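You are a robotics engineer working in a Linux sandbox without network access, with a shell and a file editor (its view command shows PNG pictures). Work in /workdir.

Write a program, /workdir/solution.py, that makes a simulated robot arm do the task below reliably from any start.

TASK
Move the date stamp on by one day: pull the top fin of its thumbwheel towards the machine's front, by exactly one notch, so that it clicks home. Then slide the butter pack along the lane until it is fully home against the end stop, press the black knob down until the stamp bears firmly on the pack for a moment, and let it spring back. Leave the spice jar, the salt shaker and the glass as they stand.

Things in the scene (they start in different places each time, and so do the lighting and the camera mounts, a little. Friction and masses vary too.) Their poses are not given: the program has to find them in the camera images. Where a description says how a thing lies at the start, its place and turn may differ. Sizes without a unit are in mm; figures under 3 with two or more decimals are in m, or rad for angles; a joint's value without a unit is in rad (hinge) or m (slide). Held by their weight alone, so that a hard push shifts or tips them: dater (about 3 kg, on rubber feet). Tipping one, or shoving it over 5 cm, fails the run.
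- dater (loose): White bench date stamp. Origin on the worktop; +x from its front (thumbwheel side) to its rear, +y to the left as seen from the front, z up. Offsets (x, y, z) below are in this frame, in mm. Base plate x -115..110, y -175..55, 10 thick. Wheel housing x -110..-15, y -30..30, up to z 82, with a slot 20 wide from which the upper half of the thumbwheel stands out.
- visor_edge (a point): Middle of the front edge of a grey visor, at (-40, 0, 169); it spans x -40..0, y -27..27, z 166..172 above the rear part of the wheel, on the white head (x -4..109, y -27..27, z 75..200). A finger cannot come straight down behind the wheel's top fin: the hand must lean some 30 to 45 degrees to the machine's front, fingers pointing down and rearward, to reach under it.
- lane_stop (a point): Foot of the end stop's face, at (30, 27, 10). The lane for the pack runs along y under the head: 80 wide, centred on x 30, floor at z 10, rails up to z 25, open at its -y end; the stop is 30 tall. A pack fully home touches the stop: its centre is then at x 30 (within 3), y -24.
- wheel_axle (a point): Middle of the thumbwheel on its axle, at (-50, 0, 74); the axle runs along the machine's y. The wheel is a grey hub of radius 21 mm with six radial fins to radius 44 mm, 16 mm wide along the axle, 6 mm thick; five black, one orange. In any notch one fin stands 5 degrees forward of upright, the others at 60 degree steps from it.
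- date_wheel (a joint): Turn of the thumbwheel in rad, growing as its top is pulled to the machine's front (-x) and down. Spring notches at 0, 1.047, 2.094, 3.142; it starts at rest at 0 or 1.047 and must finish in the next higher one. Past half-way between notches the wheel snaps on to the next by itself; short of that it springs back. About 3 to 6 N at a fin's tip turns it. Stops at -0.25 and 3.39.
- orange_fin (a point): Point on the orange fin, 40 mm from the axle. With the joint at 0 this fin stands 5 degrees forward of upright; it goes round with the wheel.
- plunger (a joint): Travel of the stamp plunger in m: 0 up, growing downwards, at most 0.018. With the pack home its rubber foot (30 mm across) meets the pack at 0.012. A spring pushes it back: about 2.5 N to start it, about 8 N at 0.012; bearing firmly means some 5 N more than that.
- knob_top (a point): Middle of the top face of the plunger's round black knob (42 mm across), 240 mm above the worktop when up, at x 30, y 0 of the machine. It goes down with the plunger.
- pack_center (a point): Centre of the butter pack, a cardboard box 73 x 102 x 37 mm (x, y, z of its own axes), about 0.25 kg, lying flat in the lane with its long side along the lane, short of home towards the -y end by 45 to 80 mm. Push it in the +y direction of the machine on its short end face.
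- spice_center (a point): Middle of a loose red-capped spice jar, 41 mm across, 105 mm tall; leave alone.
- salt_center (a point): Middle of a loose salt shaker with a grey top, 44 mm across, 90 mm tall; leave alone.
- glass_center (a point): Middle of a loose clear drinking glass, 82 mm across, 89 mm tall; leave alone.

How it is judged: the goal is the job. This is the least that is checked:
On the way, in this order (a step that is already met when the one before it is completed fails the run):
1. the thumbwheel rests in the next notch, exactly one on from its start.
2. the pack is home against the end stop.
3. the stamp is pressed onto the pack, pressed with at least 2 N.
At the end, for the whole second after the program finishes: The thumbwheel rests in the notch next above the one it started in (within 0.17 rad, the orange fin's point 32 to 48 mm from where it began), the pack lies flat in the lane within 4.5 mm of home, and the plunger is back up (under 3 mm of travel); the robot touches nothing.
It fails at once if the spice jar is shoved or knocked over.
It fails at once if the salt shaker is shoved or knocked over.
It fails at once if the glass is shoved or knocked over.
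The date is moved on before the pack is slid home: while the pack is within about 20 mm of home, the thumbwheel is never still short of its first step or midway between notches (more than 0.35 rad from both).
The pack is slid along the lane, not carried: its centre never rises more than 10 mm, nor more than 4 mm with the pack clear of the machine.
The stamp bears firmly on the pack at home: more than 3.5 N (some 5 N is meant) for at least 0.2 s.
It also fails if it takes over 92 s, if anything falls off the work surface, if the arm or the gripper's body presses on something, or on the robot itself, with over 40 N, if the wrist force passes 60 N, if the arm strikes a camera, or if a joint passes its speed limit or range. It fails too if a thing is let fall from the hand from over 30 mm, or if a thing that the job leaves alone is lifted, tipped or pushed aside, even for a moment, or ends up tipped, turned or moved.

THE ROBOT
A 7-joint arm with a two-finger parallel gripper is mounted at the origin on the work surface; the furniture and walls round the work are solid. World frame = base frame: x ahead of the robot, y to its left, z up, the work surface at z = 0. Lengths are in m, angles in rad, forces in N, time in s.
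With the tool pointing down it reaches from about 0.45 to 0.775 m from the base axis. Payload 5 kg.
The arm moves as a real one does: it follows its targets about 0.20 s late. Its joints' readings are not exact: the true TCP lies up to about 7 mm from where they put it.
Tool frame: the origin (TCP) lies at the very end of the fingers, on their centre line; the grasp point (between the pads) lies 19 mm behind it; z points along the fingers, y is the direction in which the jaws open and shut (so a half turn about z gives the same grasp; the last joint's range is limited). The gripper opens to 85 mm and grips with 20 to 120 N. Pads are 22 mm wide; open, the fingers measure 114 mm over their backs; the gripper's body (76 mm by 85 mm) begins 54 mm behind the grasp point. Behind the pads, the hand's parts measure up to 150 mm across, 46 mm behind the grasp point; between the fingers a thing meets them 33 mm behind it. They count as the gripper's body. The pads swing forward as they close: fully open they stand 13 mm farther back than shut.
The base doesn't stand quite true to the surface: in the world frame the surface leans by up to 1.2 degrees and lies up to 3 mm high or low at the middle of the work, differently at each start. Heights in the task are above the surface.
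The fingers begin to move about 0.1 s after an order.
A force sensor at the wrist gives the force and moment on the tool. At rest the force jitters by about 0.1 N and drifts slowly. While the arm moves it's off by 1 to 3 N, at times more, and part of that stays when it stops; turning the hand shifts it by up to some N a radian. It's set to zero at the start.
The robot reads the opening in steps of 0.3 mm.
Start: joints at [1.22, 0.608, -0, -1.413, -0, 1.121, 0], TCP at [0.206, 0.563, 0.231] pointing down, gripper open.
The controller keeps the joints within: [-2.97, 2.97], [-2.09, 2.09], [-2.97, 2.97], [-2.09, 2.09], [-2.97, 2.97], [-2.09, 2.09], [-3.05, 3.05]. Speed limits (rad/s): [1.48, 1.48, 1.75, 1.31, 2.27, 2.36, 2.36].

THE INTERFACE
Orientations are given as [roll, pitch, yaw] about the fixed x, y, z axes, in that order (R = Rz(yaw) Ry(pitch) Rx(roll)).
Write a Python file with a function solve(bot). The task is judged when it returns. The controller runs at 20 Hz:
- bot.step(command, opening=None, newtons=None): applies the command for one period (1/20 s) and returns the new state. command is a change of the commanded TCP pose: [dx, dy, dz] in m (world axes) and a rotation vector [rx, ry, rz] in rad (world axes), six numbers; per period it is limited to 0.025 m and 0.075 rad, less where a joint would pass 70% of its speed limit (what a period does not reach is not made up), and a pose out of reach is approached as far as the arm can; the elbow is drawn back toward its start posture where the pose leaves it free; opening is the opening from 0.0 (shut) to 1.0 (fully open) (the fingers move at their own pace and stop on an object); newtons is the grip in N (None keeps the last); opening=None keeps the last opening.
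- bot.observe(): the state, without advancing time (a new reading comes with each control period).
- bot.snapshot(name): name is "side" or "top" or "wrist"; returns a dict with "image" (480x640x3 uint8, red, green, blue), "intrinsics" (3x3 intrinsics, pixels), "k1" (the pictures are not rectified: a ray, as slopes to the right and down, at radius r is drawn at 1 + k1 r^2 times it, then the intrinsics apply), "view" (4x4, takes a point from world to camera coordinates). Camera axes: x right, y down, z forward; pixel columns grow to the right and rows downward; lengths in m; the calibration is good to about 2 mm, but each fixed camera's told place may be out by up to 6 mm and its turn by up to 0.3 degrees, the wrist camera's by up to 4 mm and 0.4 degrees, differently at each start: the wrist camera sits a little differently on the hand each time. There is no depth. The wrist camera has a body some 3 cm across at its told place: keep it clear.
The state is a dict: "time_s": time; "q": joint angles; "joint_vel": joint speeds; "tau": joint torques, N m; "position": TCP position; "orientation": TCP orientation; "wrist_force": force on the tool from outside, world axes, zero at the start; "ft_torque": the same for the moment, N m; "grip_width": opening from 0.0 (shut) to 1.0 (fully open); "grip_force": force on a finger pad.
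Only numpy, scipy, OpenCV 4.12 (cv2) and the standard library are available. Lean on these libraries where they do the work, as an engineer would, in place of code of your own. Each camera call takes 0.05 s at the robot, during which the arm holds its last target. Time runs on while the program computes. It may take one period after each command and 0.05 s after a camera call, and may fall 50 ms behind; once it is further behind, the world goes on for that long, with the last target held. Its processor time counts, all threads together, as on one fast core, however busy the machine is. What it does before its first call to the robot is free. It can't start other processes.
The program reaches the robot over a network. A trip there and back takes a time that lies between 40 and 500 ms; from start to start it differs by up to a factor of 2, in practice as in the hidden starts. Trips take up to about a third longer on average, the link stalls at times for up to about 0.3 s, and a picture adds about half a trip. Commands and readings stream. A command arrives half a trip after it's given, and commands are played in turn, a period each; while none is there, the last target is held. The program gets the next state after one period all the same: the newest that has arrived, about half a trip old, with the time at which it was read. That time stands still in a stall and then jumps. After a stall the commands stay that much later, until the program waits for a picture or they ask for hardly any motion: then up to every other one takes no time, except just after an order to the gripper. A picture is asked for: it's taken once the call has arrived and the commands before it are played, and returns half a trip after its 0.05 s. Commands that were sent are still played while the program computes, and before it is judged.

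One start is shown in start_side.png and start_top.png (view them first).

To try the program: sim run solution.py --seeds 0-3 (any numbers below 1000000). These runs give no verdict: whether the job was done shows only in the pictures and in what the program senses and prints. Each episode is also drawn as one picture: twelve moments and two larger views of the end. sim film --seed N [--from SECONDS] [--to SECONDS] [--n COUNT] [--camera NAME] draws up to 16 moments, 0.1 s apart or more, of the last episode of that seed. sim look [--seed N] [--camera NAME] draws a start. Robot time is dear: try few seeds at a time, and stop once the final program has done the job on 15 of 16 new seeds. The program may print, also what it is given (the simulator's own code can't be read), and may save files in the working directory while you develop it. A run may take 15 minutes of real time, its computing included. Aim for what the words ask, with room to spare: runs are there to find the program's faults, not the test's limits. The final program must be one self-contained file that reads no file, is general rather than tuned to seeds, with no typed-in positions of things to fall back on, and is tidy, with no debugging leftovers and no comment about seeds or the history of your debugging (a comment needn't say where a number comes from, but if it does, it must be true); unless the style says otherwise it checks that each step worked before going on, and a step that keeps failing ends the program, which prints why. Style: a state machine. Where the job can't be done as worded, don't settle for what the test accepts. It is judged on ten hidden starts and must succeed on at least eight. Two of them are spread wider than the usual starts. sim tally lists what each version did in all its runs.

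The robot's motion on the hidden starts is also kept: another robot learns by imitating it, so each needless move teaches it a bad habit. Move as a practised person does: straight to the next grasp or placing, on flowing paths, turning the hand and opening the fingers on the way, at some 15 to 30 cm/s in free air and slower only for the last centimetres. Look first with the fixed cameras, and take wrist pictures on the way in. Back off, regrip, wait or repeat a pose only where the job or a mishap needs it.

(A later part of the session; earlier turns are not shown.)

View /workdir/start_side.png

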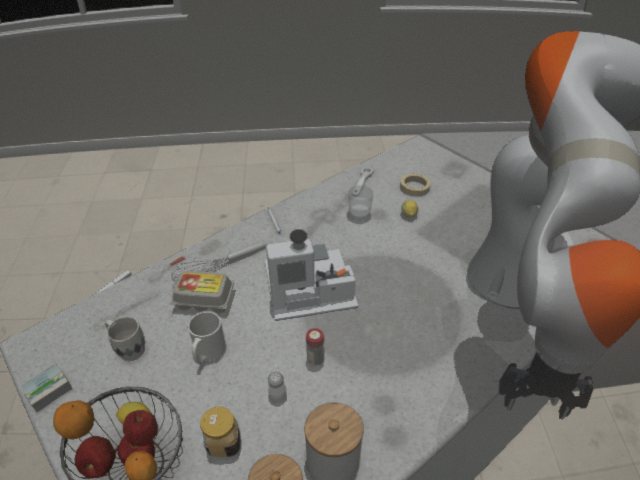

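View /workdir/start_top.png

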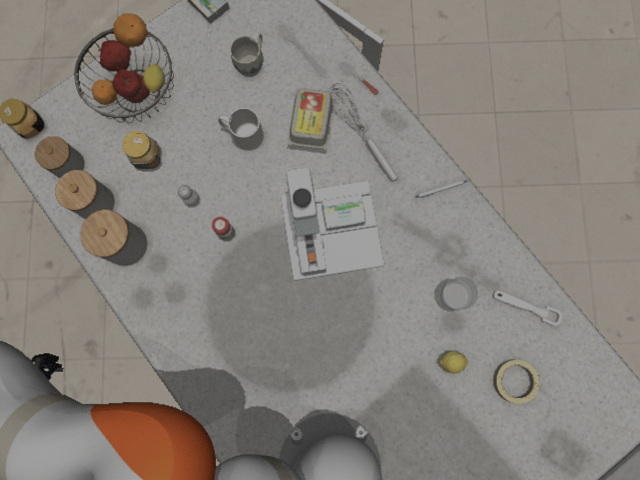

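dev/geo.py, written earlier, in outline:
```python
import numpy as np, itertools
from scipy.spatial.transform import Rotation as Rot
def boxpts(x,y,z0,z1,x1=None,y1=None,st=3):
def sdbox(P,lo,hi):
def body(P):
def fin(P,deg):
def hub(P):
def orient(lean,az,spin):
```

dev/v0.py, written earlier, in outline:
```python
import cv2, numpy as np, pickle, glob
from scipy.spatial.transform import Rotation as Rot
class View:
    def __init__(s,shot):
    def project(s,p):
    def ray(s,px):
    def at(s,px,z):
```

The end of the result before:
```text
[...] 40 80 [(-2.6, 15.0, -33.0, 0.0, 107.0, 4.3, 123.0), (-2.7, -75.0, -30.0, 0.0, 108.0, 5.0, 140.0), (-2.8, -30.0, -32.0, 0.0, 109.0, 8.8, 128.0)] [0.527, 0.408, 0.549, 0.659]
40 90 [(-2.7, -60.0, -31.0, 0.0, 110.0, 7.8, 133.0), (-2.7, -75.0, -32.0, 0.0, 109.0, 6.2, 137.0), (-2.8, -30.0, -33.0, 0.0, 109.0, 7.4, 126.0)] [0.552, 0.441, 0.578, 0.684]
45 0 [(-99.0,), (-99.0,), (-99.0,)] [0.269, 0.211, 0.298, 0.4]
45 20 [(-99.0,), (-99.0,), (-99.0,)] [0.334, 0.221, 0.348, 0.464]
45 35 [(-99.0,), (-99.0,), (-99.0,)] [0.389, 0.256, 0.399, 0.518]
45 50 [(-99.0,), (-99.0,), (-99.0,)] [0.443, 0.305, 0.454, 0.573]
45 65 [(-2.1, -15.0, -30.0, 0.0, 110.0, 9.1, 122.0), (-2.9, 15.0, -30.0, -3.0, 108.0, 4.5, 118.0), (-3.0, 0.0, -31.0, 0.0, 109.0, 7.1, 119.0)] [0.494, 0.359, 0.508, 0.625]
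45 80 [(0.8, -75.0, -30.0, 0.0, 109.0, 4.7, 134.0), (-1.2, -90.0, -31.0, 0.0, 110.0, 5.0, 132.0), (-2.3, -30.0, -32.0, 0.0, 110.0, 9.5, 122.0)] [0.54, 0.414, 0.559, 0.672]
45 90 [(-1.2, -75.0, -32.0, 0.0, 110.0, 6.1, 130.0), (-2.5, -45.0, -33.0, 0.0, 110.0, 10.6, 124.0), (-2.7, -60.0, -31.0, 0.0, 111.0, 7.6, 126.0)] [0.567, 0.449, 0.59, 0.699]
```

```bash
cd /workdir; cat > dev/geo2.py <<'E'
from geo import *
from multiprocessing import Pool
HAND=np.vstack([TIP,boxpts(14,20,-38,-46,14,32),boxpts(20,14,-38,-100,20,22),boxpts(14,33,-46,-80,14,64),boxpts(14,64,-80,-110),boxpts(30,40,-76,-100,38,43,st=5),boxpts(38,43,-100,-175,st=5),boxpts(17,17,-125,-160,st=6)+[69,11,0],boxpts(50,50,-175,-260,st=10)])
def one(a):
    lean,az=a; out=[]
    for spin in range(-105,106,15):
        R=orient(lean,az,spin); H=HAND@R.T; T=TIP@R.T
        best=(-99,)
        for y in (-3,0,3,6):
          z=108-T[np.abs(T[:,1]+y)<4,2].min()
          for x in range(-44,-20,1):
            p=np.array([x,y,z])
            if fin(T+p,5)<4: continue
            b=body(H+p); low=(H+p)[(H+p)[:,1]>80][:,2]
            best=max(best,(round(b,1),spin,x,y,round(z),round(low.min()) if len(low) else 999)); break
        out.append(best)
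    out.sort(reverse=True); R=orient(lean,az,0)
    return lean,az,[tuple(float(v) for v in o) for o in out[:3]],[round(float(wristdist(o,y,(-32,0,113),R)[0]),3) for o,y in(((.49,.12),-10),((.49,.06),12),((.55,.14),0),((.6,.2),-9))]
if __name__=='__main__':
  for r in Pool(4).map(one,[(l,a) for l in (30,35,40,45,50) for a in (0,20,35,50,65,80,90)]): print(*r)
E
cd dev; python3 geo2.py
```

```text
30 0 [(-0.9, 0.0, -30.0, 6.0, 114.0, 999.0), (-2.8, 15.0, -29.0, -3.0, 114.0, 999.0), (-2.8, -15.0, -29.0, 6.0, 114.0, 999.0)] [0.346, 0.313, 0.394, 0.479]
30 20 [(-1.9, 0.0, -31.0, 6.0, 113.0, 164.0), (-2.5, -30.0, -28.0, 3.0, 114.0, 189.0), (-2.7, 15.0, -30.0, 6.0, 113.0, 165.0)] [0.385, 0.319, 0.423, 0.518]
30 35 [(-2.6, 0.0, -31.0, 6.0, 112.0, 154.0), (-2.7, -15.0, -30.0, 6.0, 112.0, 158.0), (-2.8, -30.0, -29.0, 6.0, 113.0, 166.0)] [0.422, 0.34, 0.456, 0.555]
30 50 [(-2.6, -15.0, -31.0, 3.0, 112.0, 150.0), (-2.8, 105.0, -28.0, 6.0, 110.0, 177.0), (-2.8, 45.0, -30.0, 6.0, 112.0, 147.0)] [0.461, 0.371, 0.493, 0.594]
30 65 [(-2.6, 105.0, -30.0, 6.0, 109.0, 167.0), (-2.6, -75.0, -30.0, 6.0, 109.0, 167.0), (-2.8, 30.0, -31.0, 3.0, 112.0, 144.0)] [0.499, 0.407, 0.532, 0.632]
30 80 [(-2.4, 105.0, -32.0, 6.0, 107.0, 159.0), (-2.4, -75.0, -32.0, 6.0, 107.0, 159.0), (-2.7, -30.0, -32.0, 0.0, 111.0, 146.0)] [0.535, 0.446, 0.57, 0.668]
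30 90 [(-2.8, -60.0, -30.0, 3.0, 109.0, 151.0), (-2.9, -15.0, -33.0, 3.0, 109.0, 139.0), (-2.9, -30.0, -32.0, 3.0, 109.0, 140.0)] [0.556, 0.472, 0.594, 0.689]
35 0 [(1.2, 0.0, -29.0, 6.0, 114.0, 999.0), (-2.1, 15.0, -28.0, 6.0, 114.0, 999.0), (-2.5, -15.0, -28.0, 6.0, 115.0, 999.0)] [0.328, 0.291, 0.374, 0.461]
35 20 [(-0.2, 0.0, -30.0, 3.0, 114.0, 160.0), (-2.2, -15.0, -28.0, 6.0, 114.0, 166.0), (-2.6, 15.0, -29.0, -3.0, 116.0, 182.0)] [0.375, 0.299, 0.408, 0.508]
35 35 [(-1.8, -15.0, -29.0, 6.0, 113.0, 151.0), (-1.9, 0.0, -30.0, 6.0, 112.0, 146.0), (-2.3, -30.0, -28.0, 6.0, 114.0, 159.0)] [0.418, 0.324, 0.446, 0.551]
35 50 [(-2.1, -45.0, -25.0, 6.0, 111.0, 154.0), (-2.4, -60.0, -26.0, 6.0, 110.0, 159.0), (-2.5, 0.0, -31.0, 6.0, 111.0, 138.0)] [0.463, 0.36, 0.49, 0.595]
35 65 [(-2.2, -60.0, -27.0, 3.0, 111.0, 154.0), (-2.7, 0.0, -33.0, 6.0, 109.0, 133.0), (-2.7, -15.0, -32.0, 0.0, 113.0, 141.0)] [0.506, 0.403, 0.535, 0.639]
35 80 [(-2.4, -60.0, -31.0, 6.0, 107.0, 146.0), (-2.6, -30.0, -32.0, 6.0, 108.0, 133.0), (-2.7, 105.0, -32.0, 6.0, 107.0, 150.0)] [0.546, 0.448, 0.578, 0.679]
35 90 [(-2.6, -60.0, -33.0, 6.0, 107.0, 142.0), (-2.7, 105.0, -33.0, 6.0, 107.0, 146.0), (-2.7, -75.0, -33.0, 6.0, 107.0, 146.0)] [0.57, 0.477, 0.605, 0.703]
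40 0 [(3.5, 0.0, -28.0, 6.0, 115.0, 999.0), (0.5, 15.0, -27.0, 6.0, 115.0, 999.0), (-0.1, -15.0, -26.0, -3.0, 115.0, 999.0)] [0.313, 0.271, 0.355, 0.446]
40 20 [(2.3, 0.0, -29.0, 3.0, 115.0, 154.0), (0.3, -15.0, -27.0, 6.0, 115.0, 159.0), (-0.1, 15.0, -28.0, 6.0, 114.0, 149.0)] [0.367, 0.28, 0.395, 0.499]
40 35 [(0.2, -15.0, -28.0, 6.0, 114.0, 146.0), (-0.2, 0.0, -29.0, 6.0, 113.0, 140.0), (-1.4, -30.0, -27.0, 6.0, 115.0, 154.0)] [0.416, 0.31, 0.439, 0.548]
40 50 [(-1.4, -30.0, -29.0, 6.0, 113.0, 142.0), (-2.1, -15.0, -29.0, 6.0, 112.0, 135.0), (-2.2, -45.0, -27.0, 3.0, 115.0, 151.0)] [0.466, 0.352, 0.488, 0.598]
40 65 [(-0.6, -60.0, -29.0, 6.0, 109.0, 145.0), (-0.8, 105.0, -29.0, 6.0, 109.0, 150.0), (-0.8, -75.0, -29.0, 6.0, 109.0, 151.0)] [0.514, 0.401, 0.538, 0.647]
40 80 [(1.4, 105.0, -32.0, 6.0, 107.0, 143.0), (1.4, -75.0, -32.0, 6.0, 107.0, 143.0), (-0.1, 90.0, -31.0, 6.0, 107.0, 144.0)] [0.558, 0.451, 0.586, 0.691]
40 90 [(0.6, 105.0, -34.0, 6.0, 106.0, 139.0), (0.6, -75.0, -34.0, 6.0, 106.0, 139.0), (-1.7, -60.0, -33.0, 6.0, 106.0, 135.0)] [0.584, 0.484, 0.616, 0.717]
45 0 [(6.4, 0.0, -27.0, 6.0, 116.0, 999.0), (2.0, 15.0, -25.0, 6.0, 115.0, 999.0), (1.8, -15.0, -25.0, -3.0, 116.0, 999.0)] [0.3, 0.254, 0.339, 0.432]
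45 20 [(4.4, 0.0, -27.0, 6.0, 115.0, 145.0), (2.6, -15.0, -26.0, 6.0, 115.0, 155.0), (1.8, 15.0, -27.0, 6.0, 115.0, 140.0)] [0.361, 0.265, 0.385, 0.493]
45 35 [(2.7, -15.0, -27.0, 6.0, 114.0, 139.0), (2.0, 0.0, -29.0, 3.0, 115.0, 135.0), (0.3, -30.0, -26.0, 6.0, 115.0, 145.0)] [0.415, 0.299, 0.434, 0.546]
45 50 [(1.2, -30.0, -28.0, 6.0, 113.0, 137.0), (1.1, -60.0, -25.0, 6.0, 110.0, 146.0), (1.0, -45.0, -23.0, 6.0, 111.0, 142.0)] [0.47, 0.347, 0.488, 0.601]
45 65 [(3.8, -60.0, -29.0, 6.0, 109.0, 139.0), (3.7, 105.0, -29.0, 6.0, 109.0, 137.0), (3.7, -75.0, -29.0, 6.0, 109.0, 144.0)] [0.523, 0.401, 0.543, 0.654]
45 80 [(6.2, 105.0, -32.0, 6.0, 106.0, 133.0), (6.2, -75.0, -32.0, 6.0, 106.0, 137.0), (3.3, -60.0, -32.0, 6.0, 107.0, 131.0)] [0.57, 0.456, 0.595, 0.703]
45 90 [(4.1, 105.0, -34.0, 6.0, 106.0, 131.0), (4.1, -75.0, -34.0, 6.0, 106.0, 132.0), (2.4, -60.0, -33.0, 6.0, 106.0, 127.0)] [0.598, 0.491, 0.627, 0.731]
50 0 [(8.4, 0.0, -25.0, 6.0, 116.0, 999.0), (4.5, 15.0, -23.0, 6.0, 116.0, 999.0), (3.8, -15.0, -23.0, -3.0, 117.0, 999.0)] [0.291, 0.241, 0.325, 0.422]
50 20 [(6.8, 0.0, -26.0, 6.0, 116.0, 138.0), (5.2, -15.0, -24.0, 6.0, 116.0, 148.0), (3.9, 15.0, -25.0, 6.0, 115.0, 132.0)] [0.358, 0.253, 0.377, 0.488]
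50 35 [(5.3, -15.0, -25.0, 6.0, 115.0, 134.0), (4.3, 0.0, -27.0, 6.0, 115.0, 126.0), (3.3, -30.0, -24.0, 6.0, 116.0, 139.0)] [0.417, 0.291, 0.431, 0.546]
50 50 [(4.5, -60.0, -25.0, 6.0, 112.0, 141.0), (3.8, -30.0, -27.0, 6.0, 114.0, 131.0), (3.3, -45.0, -23.0, 6.0, 113.0, 136.0)] [0.476, 0.344, 0.49, 0.606]
50 65 [(8.4, -60.0, -29.0, 6.0, 109.0, 132.0), (8.2, 105.0, -29.0, 6.0, 109.0, 124.0), (8.2, -75.0, -29.0, 6.0, 109.0, 136.0)] [0.532, 0.402, 0.549, 0.663]
50 80 [(9.8, 105.0, -32.0, 6.0, 106.0, 119.0), (9.8, -75.0, -32.0, 6.0, 106.0, 130.0), (8.1, -60.0, -33.0, 6.0, 107.0, 124.0)] [0.582, 0.461, 0.605, 0.714]
50 90 [(7.0, -60.0, -33.0, 6.0, 106.0, 119.0), (6.9, 105.0, -35.0, 6.0, 106.0, 117.0), (6.9, -75.0, -35.0, 6.0, 106.0, 124.0)] [0.612, 0.499, 0.639, 0.745]
```

```bash
cd /workdir; cat > dev/v1.py <<'E'
from v0 import *
def disc_score(img,r):
    g=np.log(img.max(2).astype(np.float32)+12)
    n=int(r*1.6)+1; yy,xx=np.mgrid[-n:n+1,-n:n+1]; d=np.hypot(xx,yy)
    k=(d<r*.85)*1.; ring=((d>r*1.15)&(d<r*1.55))*1.
    return cv2.filter2D(g,-1,ring/ring.sum()-k/k.sum())
def coarse(t,s):
    sc=disc_score(t.img,9.8); ss=cv2.dilate(disc_score(s.img,8.5),np.ones((13,13)))
    pk=np.argwhere((sc==cv2.dilate(sc,np.ones((15,15))))&(sc>.3))
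    out=[]
    for r,c in pk:
        k=t.at((c,r),.238); u=s.project(k).round().astype(int)
        if 0<=u[0]<640 and 0<=u[1]<480: out.append((min(sc[r,c],ss[u[1],u[0]]),sc[r,c],k))
    out.sort(key=lambda a:-a[0]); k=out[0][2]
    hsv=cv2.cvtColor(t.img,cv2.COLOR_RGB2HSV)
    o=(hsv[...,0]>6)&(hsv[...,0]<18)&(hsv[...,1]>110)&(hsv[...,2]>40)
    for c2,st2 in blobs(o,4,150):
        p=t.at(c2,.105); dd=k-p
        if .06<np.hypot(*dd[:2])<.13 and dd[0]>.04:
            yaw=np.arctan2(dd[1],dd[0]); org=k[:2]-.03*np.array([np.cos(yaw),np.sin(yaw)])
            return org,yaw,np.hypot(*dd[:2]),[round(float(a[0]),2) for a in out[:3]]
if __name__=='__main__':
  for f in sorted(glob.glob('data/s0*.pkl')):
    d=pickle.load(open(f,'rb')); t=View(d['top']); s=View(d['side'])
    o=coarse(t,s); print(f,o[0].round(3),np.degrees(o[1]).round(1),o[2].round(3),o[3])
E
PYTHONPATH=dev python3 dev/v1.py
```

```text
Traceback (most recent call last):
  File "/workdir/dev/v1.py", line 1, in <module>
    from v0 import *
  File "/workdir/dev/v0.py", line 1, in <module>
    import cv2, numpy as np, pickle, glob
ModuleNotFoundError: No module named 'cv2'
```

```bash
cd /workdir; echo $PYTHONPATH; python3 dev/v1.py
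```

```text
data/s000.pkl [0.567 0.139] -11.4 0.11 [1.19, 0.39, 0.31]
data/s001.pkl [0.5   0.223] 9.4 0.08 [1.12, 0.2, 0.17]
data/s002.pkl [0.598 0.11 ] -10.1 0.11 [1.3, 0.31, 0.31]
data/s003.pkl [0.55  0.078] 2.3 0.077 [1.08, 0.23, 0.2]
data/s004.pkl [0.6   0.053] -8.9 0.11 [0.84, 0.31, 0.28]
data/s005.pkl [0.478 0.085] -5.9 0.081 [1.17, 0.41, 0.3]
data/s006.pkl [0.546 0.01 ] -2.3 0.112 [0.79, 0.3, 0.24]
data/s007.pkl [0.58  0.196] -8.4 0.078 [1.16, 0.47, 0.35]
data/s008.pkl [0.498 0.081] 6.3 0.109 [0.79, 0.4, 0.3]
data/s009.pkl [0.58  0.056] 6.3 0.11 [0.78, 0.23, 0.22]
data/s010.pkl [0.569 0.059] -7.6 0.111 [0.59, 0.06, 0.05]
data/s011.pkl [0.492 0.122] -10.5 0.081 [0.63, 0.27, 0.27]
data/s012.pkl [0.604 0.198] -7.6 0.079 [1.35, 0.24, 0.22]
data/s013.pkl [0.618 0.148] -6.3 0.079 [0.97, 0.25, 0.19]
```

```bash
cd /workdir; cat > dev/mk.py <<'E'
import re
v0=open('dev/v0.py').read().split("if __name__")[0]
v1=open('dev/v1.py').read().split("if __name__")[0].replace('from v0 import *','')
open('dev/explore.py','w').write(v0+v1+'''
from scipy.interpolate import BSpline
DOWN=Rot.from_euler('x',np.pi)
def rot(p): return Rot.from_rotvec([p[3],p[4],0])*Rot.from_euler('z',p[5])*DOWN
def P(x,y,z,lean,az,spin):
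    a=np.radians(az); l=np.radians(lean)
    return np.array([x/1e3,y/1e3,z/1e3,-l*np.sin(a),-l*np.cos(a),np.radians(spin)])
def solve(bot):
    log=[]; shots=[]
    D={n:bot.snapshot(n) for n in('top','side','wrist')}
    org,yaw,_,_=coarse(View(D['top']),View(D['side'])); M=Rot.from_euler('z',yaw); O=np.array([*org,0])
    s=bot.observe(); cp=s['position'].copy(); cr=Rot.from_euler('xyz',s['orientation'])
    cur=np.r_[M.inv().apply(cp-O),0,0,s['orientation'][2]-yaw]
    def step(p,op=None):
        nonlocal cp,cr
        q=M.apply(p[:3])+O; r=M*rot(p)
        s=bot.step(np.r_[q-cp,(r*cr.inv()).as_rotvec()],opening=op,newtons=40); cp,cr=q,r
        log.append((s,cp,cr.as_matrix()))
    def go(*via,op=None,v=.25):
        nonlocal cur
        C=np.array([cur,*via]); k=min(2,len(C)-1); n=len(C)
        sp=BSpline(np.r_[[0]*k,np.linspace(0,1,n-k+1),[1]*k],C,k); u=np.linspace(0,1,300); X=sp(u); d=np.diff(X,axis=0)
        t=np.r_[0,np.cumsum(np.maximum(np.linalg.norm(d[:,:3],axis=1)/v,np.linalg.norm(d[:,3:],axis=1)/.8))]
        N=int(t[-1]*1.3/.05)+6
        w=np.minimum(1,np.minimum(np.arange(1,N+1),np.arange(N,0,-1))/(.25*N)); f=np.cumsum(w)/w.sum()
        for a in f: step(sp(np.interp(a*t[-1],t,u)),op)
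        cur=C[-1]
    def shot(n=10):
        for _ in range(n): step(cur)
        shots.append((bot.snapshot('wrist'),bot.observe(),len(log)))
    W=P(-30,0,110,50,75,-70); ax=np.r_[rot(W).as_matrix()[:,2],0,0,0]
    go(W-ax*.12+[0,.05,.06,0,0,0],W-ax*.10,op=0); shot(0); shot(15)
    go(W-ax*.05); shot()
    D['side2']=bot.snapshot('side'); D['top2']=bot.snapshot('top')
    go(P(-60,30,210,25,85,-80),P(-55,-80,210,0,0,-90),P(30,-185,160,10,-90,-90),P(30,-185,90,10,-90,-90)); shot()
    go(P(30,-100,90,10,-90,-90)); shot()
    go(P(30,-100,290,10,-90,-90),P(30,0,280,0,-90,-90)); shot()
    D['side3']=bot.snapshot('side')
    pickle.dump(dict(D=D,log=log,shots=shots,org=org,yaw=yaw),open('data/ex_%d.pkl'%int(org[0]*1e3),'wb'))
''')
E
python3 dev/mk.py; sim run dev/explore.py --seeds 11; ls data/ex*
```

```text
seed 11: ran (18.5 s)
  peaks (forces smoothed over 0.04 s; joint_speed as a share of its limit): {'wrist_N': 1.64, 'joint_speed': 0.6}
seed 11 drawn, picture: /workdir/pics/film_15_11.png
1 run
data/ex_491.pkl
```

View /workdir/pics/film_15_11.png

```bash
cd /workdir; cat > dev/a1.py <<'E'
from v0 import *
np.set_printoptions(precision=3,suppress=True,linewidth=200)
d=pickle.load(open('data/ex_491.pkl','rb'))
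ims=[s[0]['image'][...,::-1] for s in d['shots']]
cv2.imwrite('pics/m.png',np.vstack([np.hstack(ims[:3]),np.hstack(ims[3:6])]))
def fk(q):
    T=np.eye(4)
    for a,ax,l in zip(q,['z','y','z','-y','z','y','z'],[.36,0,.42,0,.4,0,0]):
        A=np.eye(4); A[2,3]=l; T=T@A; B=np.eye(4); B[:3,:3]=Rot.from_euler(ax[-1],-a if len(ax)>1 else a).as_matrix(); T=T@B
    return T[:3,3]+.2994*T[:3,2]
for i,(s,cp,cr) in enumerate(d['log']):
    if i%4==0: print(i,round(s['time_s'],2),(s['position']-cp)*1e3,np.degrees((Rot.from_euler('xyz',s['orientation']).inv()*Rot.from_matrix(cr)).magnitude()).round(2),s['q'].round(2),s['wrist_force'].round(1),round(s['grip_width'],2),np.linalg.norm(fk(s['q'])-s['position']).round(4))
for sh,s,n in d['shots']:
    T=np.linalg.inv(sh['view']); R=Rot.from_euler('xyz',s['orientation']).as_matrix()
    print(n,s['time_s'],R.T@(T[:3,3]-s['position'])*1e3, sh.keys())
E
python3 dev/a1.py
```

View /workdir/pics/m.png

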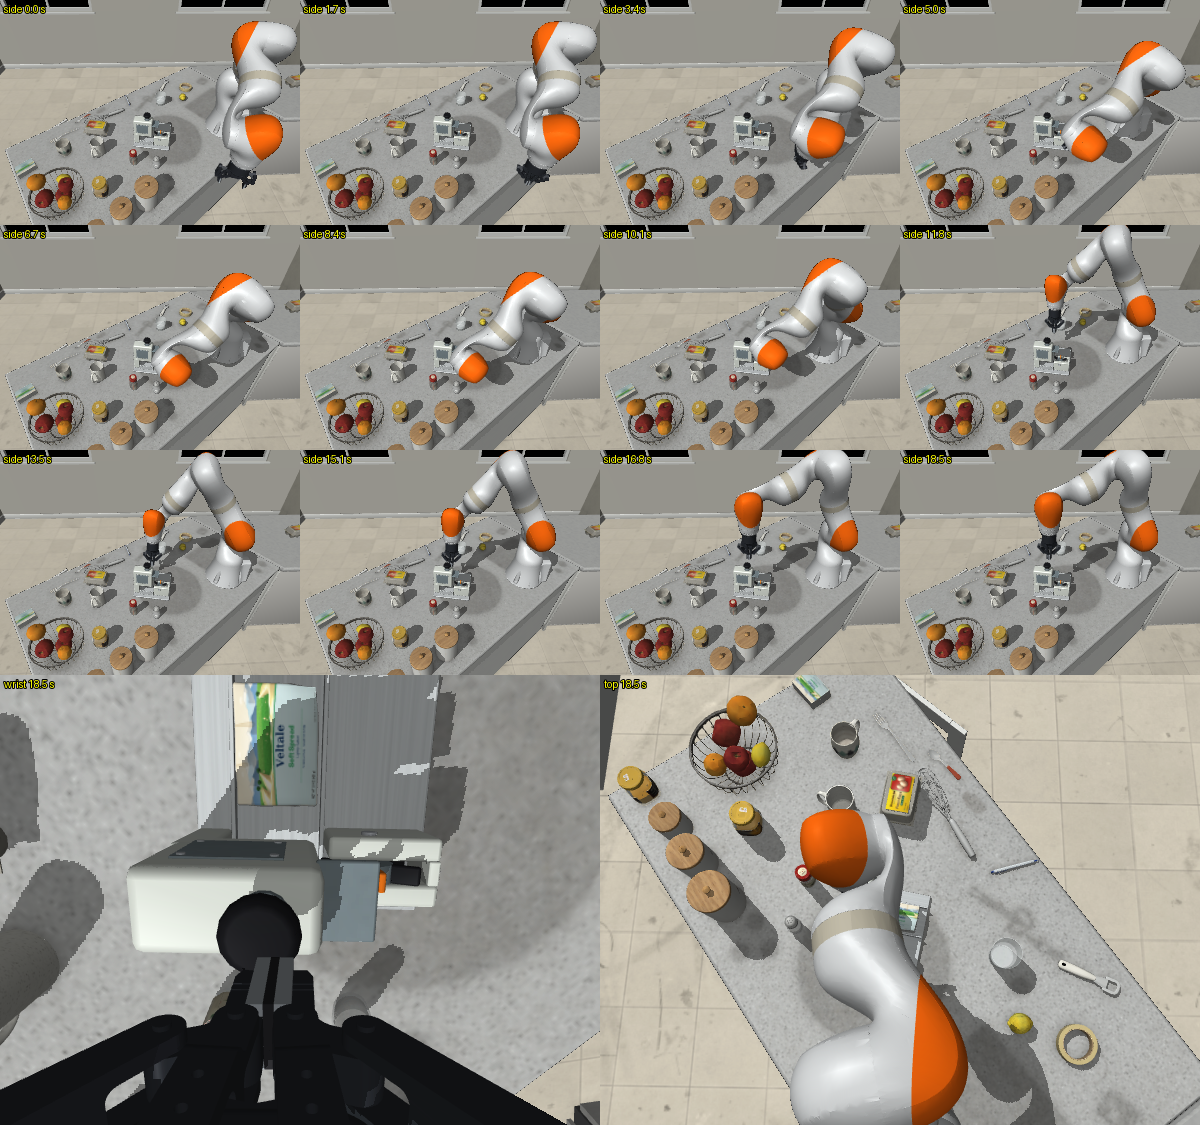

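```text
0 0.88 [-0.146  0.167 -0.01 ] 0.09 [ 1.22  0.61 -0.   -1.41  0.    1.12  0.  ] [-0.1 -0.2 -0. ] 1.0 0.0
4 1.07 [-2.191  2.509 -0.133] 1.34 [ 1.22  0.61 -0.   -1.41  0.    1.12  0.  ] [ 0.1 -0.1 -0.3] 1.0 0.0
8 1.27 [-5.918  6.777 -0.351] 3.63 [ 1.22  0.61 -0.   -1.41  0.    1.12  0.01] [-0.   0.4 -0.1] 0.71 0.0
12 1.43 [-10.88   12.489  -0.622] 6.68 [ 1.22  0.61 -0.01 -1.41  0.    1.13  0.02] [ 0.  -0.4 -0.3] 0.42 0.0
16 1.64 [-15.396  17.764  -0.834] 9.47 [ 1.22  0.61 -0.02 -1.41  0.    1.14  0.06] [-0.4  0.3  0.2] 0.04 0.0
20 1.88 [-18.68   21.706  -0.925] 11.52 [ 1.23  0.61 -0.04 -1.4   0.    1.17  0.12] [-0.5  0.1  0.4] 0.0 0.0
24 2.07 [-23.257  27.221  -1.   ] 14.36 [ 1.23  0.62 -0.07 -1.4   0.    1.2   0.2 ] [-0.6  0.3  0.1] 0.0 0.0
28 2.27 [-25.141  29.712  -0.881] 15.56 [ 1.23  0.63 -0.1  -1.39 -0.    1.24  0.3 ] [-0.4  0.2  0.2] 0.0 0.0
32 2.48 [-26.382  31.488  -0.657] 16.36 [ 1.23  0.64 -0.13 -1.38 -0.    1.28  0.4 ] [-0.5  0.   0.6] 0.0 0.0
36 2.67 [-27.408  33.059  -0.365] 17.02 [ 1.23  0.65 -0.17 -1.37 -0.01  1.31  0.51] [-0.7  0.3  0.5] 0.0 0.0
40 2.87 [-27.858  34.013   0.02 ] 17.34 [ 1.23  0.66 -0.2  -1.36 -0.02  1.35  0.62] [-0.5  0.6  0. ] 0.0 0.0
44 3.07 [-27.967  34.586   0.459] 17.43 [ 1.23  0.67 -0.23 -1.35 -0.03  1.38  0.74] [-0.6  1.   0.8] 0.0 0.0
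48 3.27 [-27.346  34.345   0.958] 17.08 [ 1.23  0.69 -0.27 -1.35 -0.04  1.41  0.86] [-0.5  1.3 -0.6] 0.0 0.0
52 3.48 [-27.282  34.867   1.547] 17.08 [ 1.23  0.7  -0.3  -1.34 -0.06  1.44  0.97] [-0.5  1.6  0.9] 0.0 0.0
56 3.67 [-27.206  35.485   2.245] 17.08 [ 1.22  0.72 -0.33 -1.34 -0.07  1.46  1.09] [-1.4  2.3  0.3] 0.0 0.0
60 3.72 [-38.179  50.492   3.972] 23.98 [ 1.22  0.73 -0.34 -1.34 -0.08  1.46  1.11] [-1.2  1.9 -0.3] 0.0 0.0
64 4.06 [-30.819  42.174   4.652] 19.48 [ 1.21  0.75 -0.38 -1.33 -0.1   1.49  1.29] [-0.3  1.3 -0.7] 0.0 0.0
68 4.27 [-36.043  50.851   7.033] 22.8 [ 1.21  0.77 -0.4  -1.33 -0.12  1.5   1.36] [-1.1  2.3 -0.8] 0.0 0.0
72 4.47 [-36.262  53.645   9.386] 23.14 [ 1.21  0.79 -0.43 -1.33 -0.13  1.5   1.48] [-0.4  2.5 -0.1] 0.0 0.0
76 4.67 [-35.043  55.293  12.401] 22.6 [ 1.2   0.81 -0.46 -1.33 -0.15  1.51  1.59] [-1.   1.8 -0.7] 0.0 0.0
80 4.87 [-31.931  54.995  15.775] 20.91 [ 1.19  0.83 -0.49 -1.34 -0.17  1.5   1.71] [-0.4  2.1 -0.3] 0.0 0.0
84 5.08 [-25.633  50.716  19.041] 17.24 [ 1.18  0.86 -0.52 -1.35 -0.19  1.5   1.83] [-1.2  1.7 -0.7] 0.0 0.0
88 5.26 [-19.532  48.214  23.895] 13.78 [ 1.17  0.88 -0.54 -1.36 -0.21  1.48  1.93] [-0.4  1.7 -0.2] 0.0 0.0
92 5.47 [-10.7    38.274  24.655] 8.36 [ 1.16  0.9  -0.55 -1.38 -0.23  1.46  2.03] [-0.4  2.6 -1.2] 0.0 0.0
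96 5.66 [-4.021 24.917 19.488] 3.87 [ 1.15  0.92 -0.56 -1.4  -0.24  1.44  2.1 ] [-0.1  2.5 -1.8] 0.0 0.0
100 6.33 [0.006 0.227 0.249] 0.01 [ 1.11  0.93 -0.53 -1.44 -0.28  1.38  2.19] [-0.2  2.2 -1.1] 0.0 0.0
104 6.56 [-0.007  0.029  0.017] 0.0 [ 1.11  0.93 -0.52 -1.44 -0.29  1.38  2.2 ] [-0.3  2.6 -0.9] 0.0 0.0
108 6.72 [-0.005 -0.001 -0.002] 0.0 [ 1.1   0.93 -0.51 -1.44 -0.3   1.39  2.2 ] [-0.2  2.2 -0.9] 0.0 0.0
112 7.28 [-0.113  1.5    1.272] 0.0 [ 1.08  0.92 -0.48 -1.44 -0.32  1.39  2.22] [-0.4  2.5 -0.9] 0.0 0.0
116 7.48 [-1.31  16.967 14.259] 0.0 [ 1.08  0.92 -0.48 -1.44 -0.32  1.39  2.22] [-0.4  2.8 -0.9] 0.0 0.0
120 7.67 [-2.153 28.43  23.79 ] 0.02 [ 1.07  0.92 -0.47 -1.46 -0.33  1.38  2.23] [-0.4  3.5 -0.4] 0.0 0.0
124 7.88 [-1.289 18.392 15.441] 0.01 [ 1.05  0.92 -0.46 -1.49 -0.34  1.34  2.24] [-0.5  2.2 -0.4] 0.0 0.0
128 8.07 [-0.308  4.716  4.042] 0.02 [ 1.04  0.93 -0.46 -1.52 -0.36  1.3   2.25] [-0.4  1.5 -1.7] 0.0 0.0
132 8.28 [-0.05   0.685  0.614] 0.01 [ 1.03  0.93 -0.45 -1.53 -0.37  1.29  2.26] [-0.   1.9 -1. ] 0.0 0.0
136 9.43 [ 1.144  0.213 -3.669] 1.47 [ 1.01  0.92 -0.43 -1.53 -0.38  1.29  2.27] [-0.3  2.4 -1. ] 0.0 0.0
140 9.62 [  3.945   1.168 -12.567] 5.1 [ 1.01  0.92 -0.43 -1.53 -0.38  1.29  2.27] [-0.3  2.3 -1.3] 0.0 0.0
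144 9.81 [  7.507   3.827 -23.273] 9.85 [ 1.    0.9  -0.42 -1.54 -0.37  1.28  2.27] [ 0.1  2.2 -1.4] 0.0 0.0
148 10.03 [ 10.35    9.511 -30.016] 13.8 [ 0.98  0.84 -0.41 -1.57 -0.35  1.26  2.26] [-0.2  2.7 -1.5] 0.0 0.0
152 10.22 [ 11.722  18.315 -30.479] 16.08 [ 0.94  0.75 -0.39 -1.62 -0.32  1.22  2.25] [ 0.5  2.4 -1.8] 0.0 0.0
156 10.43 [ 11.227  30.571 -23.174] 16.26 [ 0.88  0.64 -0.37 -1.68 -0.27  1.17  2.22] [ 0.1  2.7 -0.4] 0.0 0.0
160 10.62 [  9.678  50.943 -11.345] 16.74 [ 0.81  0.54 -0.36 -1.74 -0.21  1.12  2.17] [-0.3  2.4  0.1] 0.0 0.0
164 10.82 [-0.371 72.034  3.807] 16.06 [ 0.7   0.44 -0.34 -1.82 -0.13  1.04  2.1 ] [-0.3  2.7  0.8] 0.0 0.0
168 11.01 [-17.789  84.067  17.223] 13.63 [ 0.58  0.37 -0.33 -1.89 -0.04  0.96  1.98] [-0.7  2.7 -0. ] 0.0 0.0
172 11.22 [-32.072  77.509  28.772] 8.62 [ 0.4   0.34 -0.32 -1.94  0.1   0.89  1.76] [-0.9  1.   1. ] 0.0 0.0
176 11.43 [-31.319  62.247  47.094] 5.56 [ 0.22  0.37 -0.29 -1.93  0.22  0.86  1.55] [-1.4  0.9  0.7] 0.0 0.0
180 11.63 [-18.356  35.925  56.78 ] 3.06 [ 0.08  0.44 -0.26 -1.9   0.31  0.84  1.38] [0.9 1.  1.3] 0.0 0.0
184 11.82 [-6.912 13.892 46.927] 1.2 [-0.03  0.52 -0.22 -1.87  0.37  0.81  1.27] [ 1.  -0.2  0.3] 0.0 0.0
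188 12.03 [-1.494  3.09  23.4  ] 0.29 [-0.09  0.58 -0.18 -1.86  0.4   0.76  1.22] [0.  1.2 0.4] 0.0 0.0
192 12.22 [-0.299  0.561  7.444] 0.07 [-0.11  0.62 -0.16 -1.85  0.4   0.73  1.2 ] [-0.1  1.  -0.2] 0.0 0.0
196 12.43 [-0.078  0.059  0.996] 0.01 [-0.13  0.63 -0.14 -1.85  0.4   0.71  1.2 ] [0.1 1.3 0.1] 0.0 0.0
200 12.94 [ -2.331 -12.542   0.006] 0.0 [-0.15  0.63 -0.12 -1.85  0.38  0.71  1.22] [-0.1  1.2  0.2] 0.0 0.0
204 13.11 [ -7.633 -41.106  -0.001] 0.0 [-0.15  0.63 -0.11 -1.85  0.38  0.71  1.22] [-0.1  0.4  0.5] 0.0 0.0
208 13.35 [ -9.864 -53.618  -0.004] 0.0 [-0.12  0.63 -0.1  -1.86  0.37  0.7   1.26] [ 0.3  2.  -0.2] 0.0 0.0
212 13.56 [ -8.145 -44.869  -0.008] 0.01 [-0.09  0.63 -0.09 -1.86  0.36  0.69  1.31] [-0.3  0.   0.7] 0.0 0.0
216 13.75 [ -3.294 -19.012  -0.005] 0.01 [-0.04  0.63 -0.08 -1.85  0.36  0.68  1.37] [-0.2  1.6  0.3] 0.0 0.0
220 13.94 [-0.627 -3.66  -0.004] 0.02 [-0.02  0.63 -0.07 -1.85  0.35  0.68  1.4 ] [0.4 1.7 0.1] 0.0 0.0
224 14.5 [-0.011 -0.057 -7.775] 0.0 [-0.03  0.63 -0.05 -1.85  0.33  0.67  1.43] [-0.1  1.1  0.4] 0.0 0.0
228 14.73 [ -0.218  -0.886 -35.303] 0.09 [-0.03  0.63 -0.05 -1.85  0.33  0.67  1.43] [-0.1  1.1 -0.7] 0.0 0.0
232 14.93 [ -0.844  -4.337 -63.337] 0.45 [-0.03  0.61 -0.05 -1.84  0.32  0.7   1.44] [ 0.5  1.4 -0.6] 0.0 0.0
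236 15.11 [ -1.874 -11.103 -78.157] 1.16 [-0.02  0.56 -0.05 -1.83  0.3   0.75  1.47] [ 0.3  0.9 -0.4] 0.0 0.0
240 15.33 [ -3.586 -21.726 -73.633] 2.26 [-0.    0.49 -0.06 -1.81  0.26  0.84  1.52] [ 0.3  1.2 -0.5] 0.0 0.0
244 15.53 [ -7.93  -43.954 -75.841] 4.5 [ 0.01  0.45 -0.06 -1.79  0.23  0.9   1.57] [-0.2  1.3 -1.2] 0.0 0.0
248 15.71 [-11.754 -65.209 -55.31 ] 6.68 [ 0.05  0.41 -0.06 -1.75  0.2   0.96  1.63] [-0.2  0.5  0.6] 0.0 0.0
252 15.93 [ -9.688 -54.689 -20.914] 5.61 [ 0.11  0.38 -0.06 -1.69  0.14  1.05  1.74] [ 0.2 -0.2  0.9] 0.0 0.0
256 16.13 [ -4.113 -23.938  -3.784] 2.48 [ 0.19  0.39 -0.05 -1.63  0.07  1.11  1.87] [0.3 1.8 0.7] 0.0 0.0
260 16.33 [-0.922 -5.283 -0.482] 0.58 [ 0.24  0.41 -0.05 -1.59  0.03  1.14  1.94] [0.7 2.4 0.5] 0.0 0.0
97 6.1583 [  69.517   10.512 -146.324] dict_keys(['image', 'intrinsics', 'k1', 'view'])
112 7.225 [  69.023   10.916 -142.42 ] dict_keys(['image', 'intrinsics', 'k1', 'view'])
133 8.5667 [  69.03    10.913 -142.52 ] dict_keys(['image', 'intrinsics', 'k1', 'view'])
198 12.7833 [  69.014   10.916 -142.472] dict_keys(['image', 'intrinsics', 'k1', 'view'])
222 14.3833 [  69.157   10.909 -142.44 ] dict_keys(['image', 'intrinsics', 'k1', 'view'])
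263 16.825 [  69.149   10.905 -142.399] dict_keys(['image', 'intrinsics', 'k1', 'view'])
```

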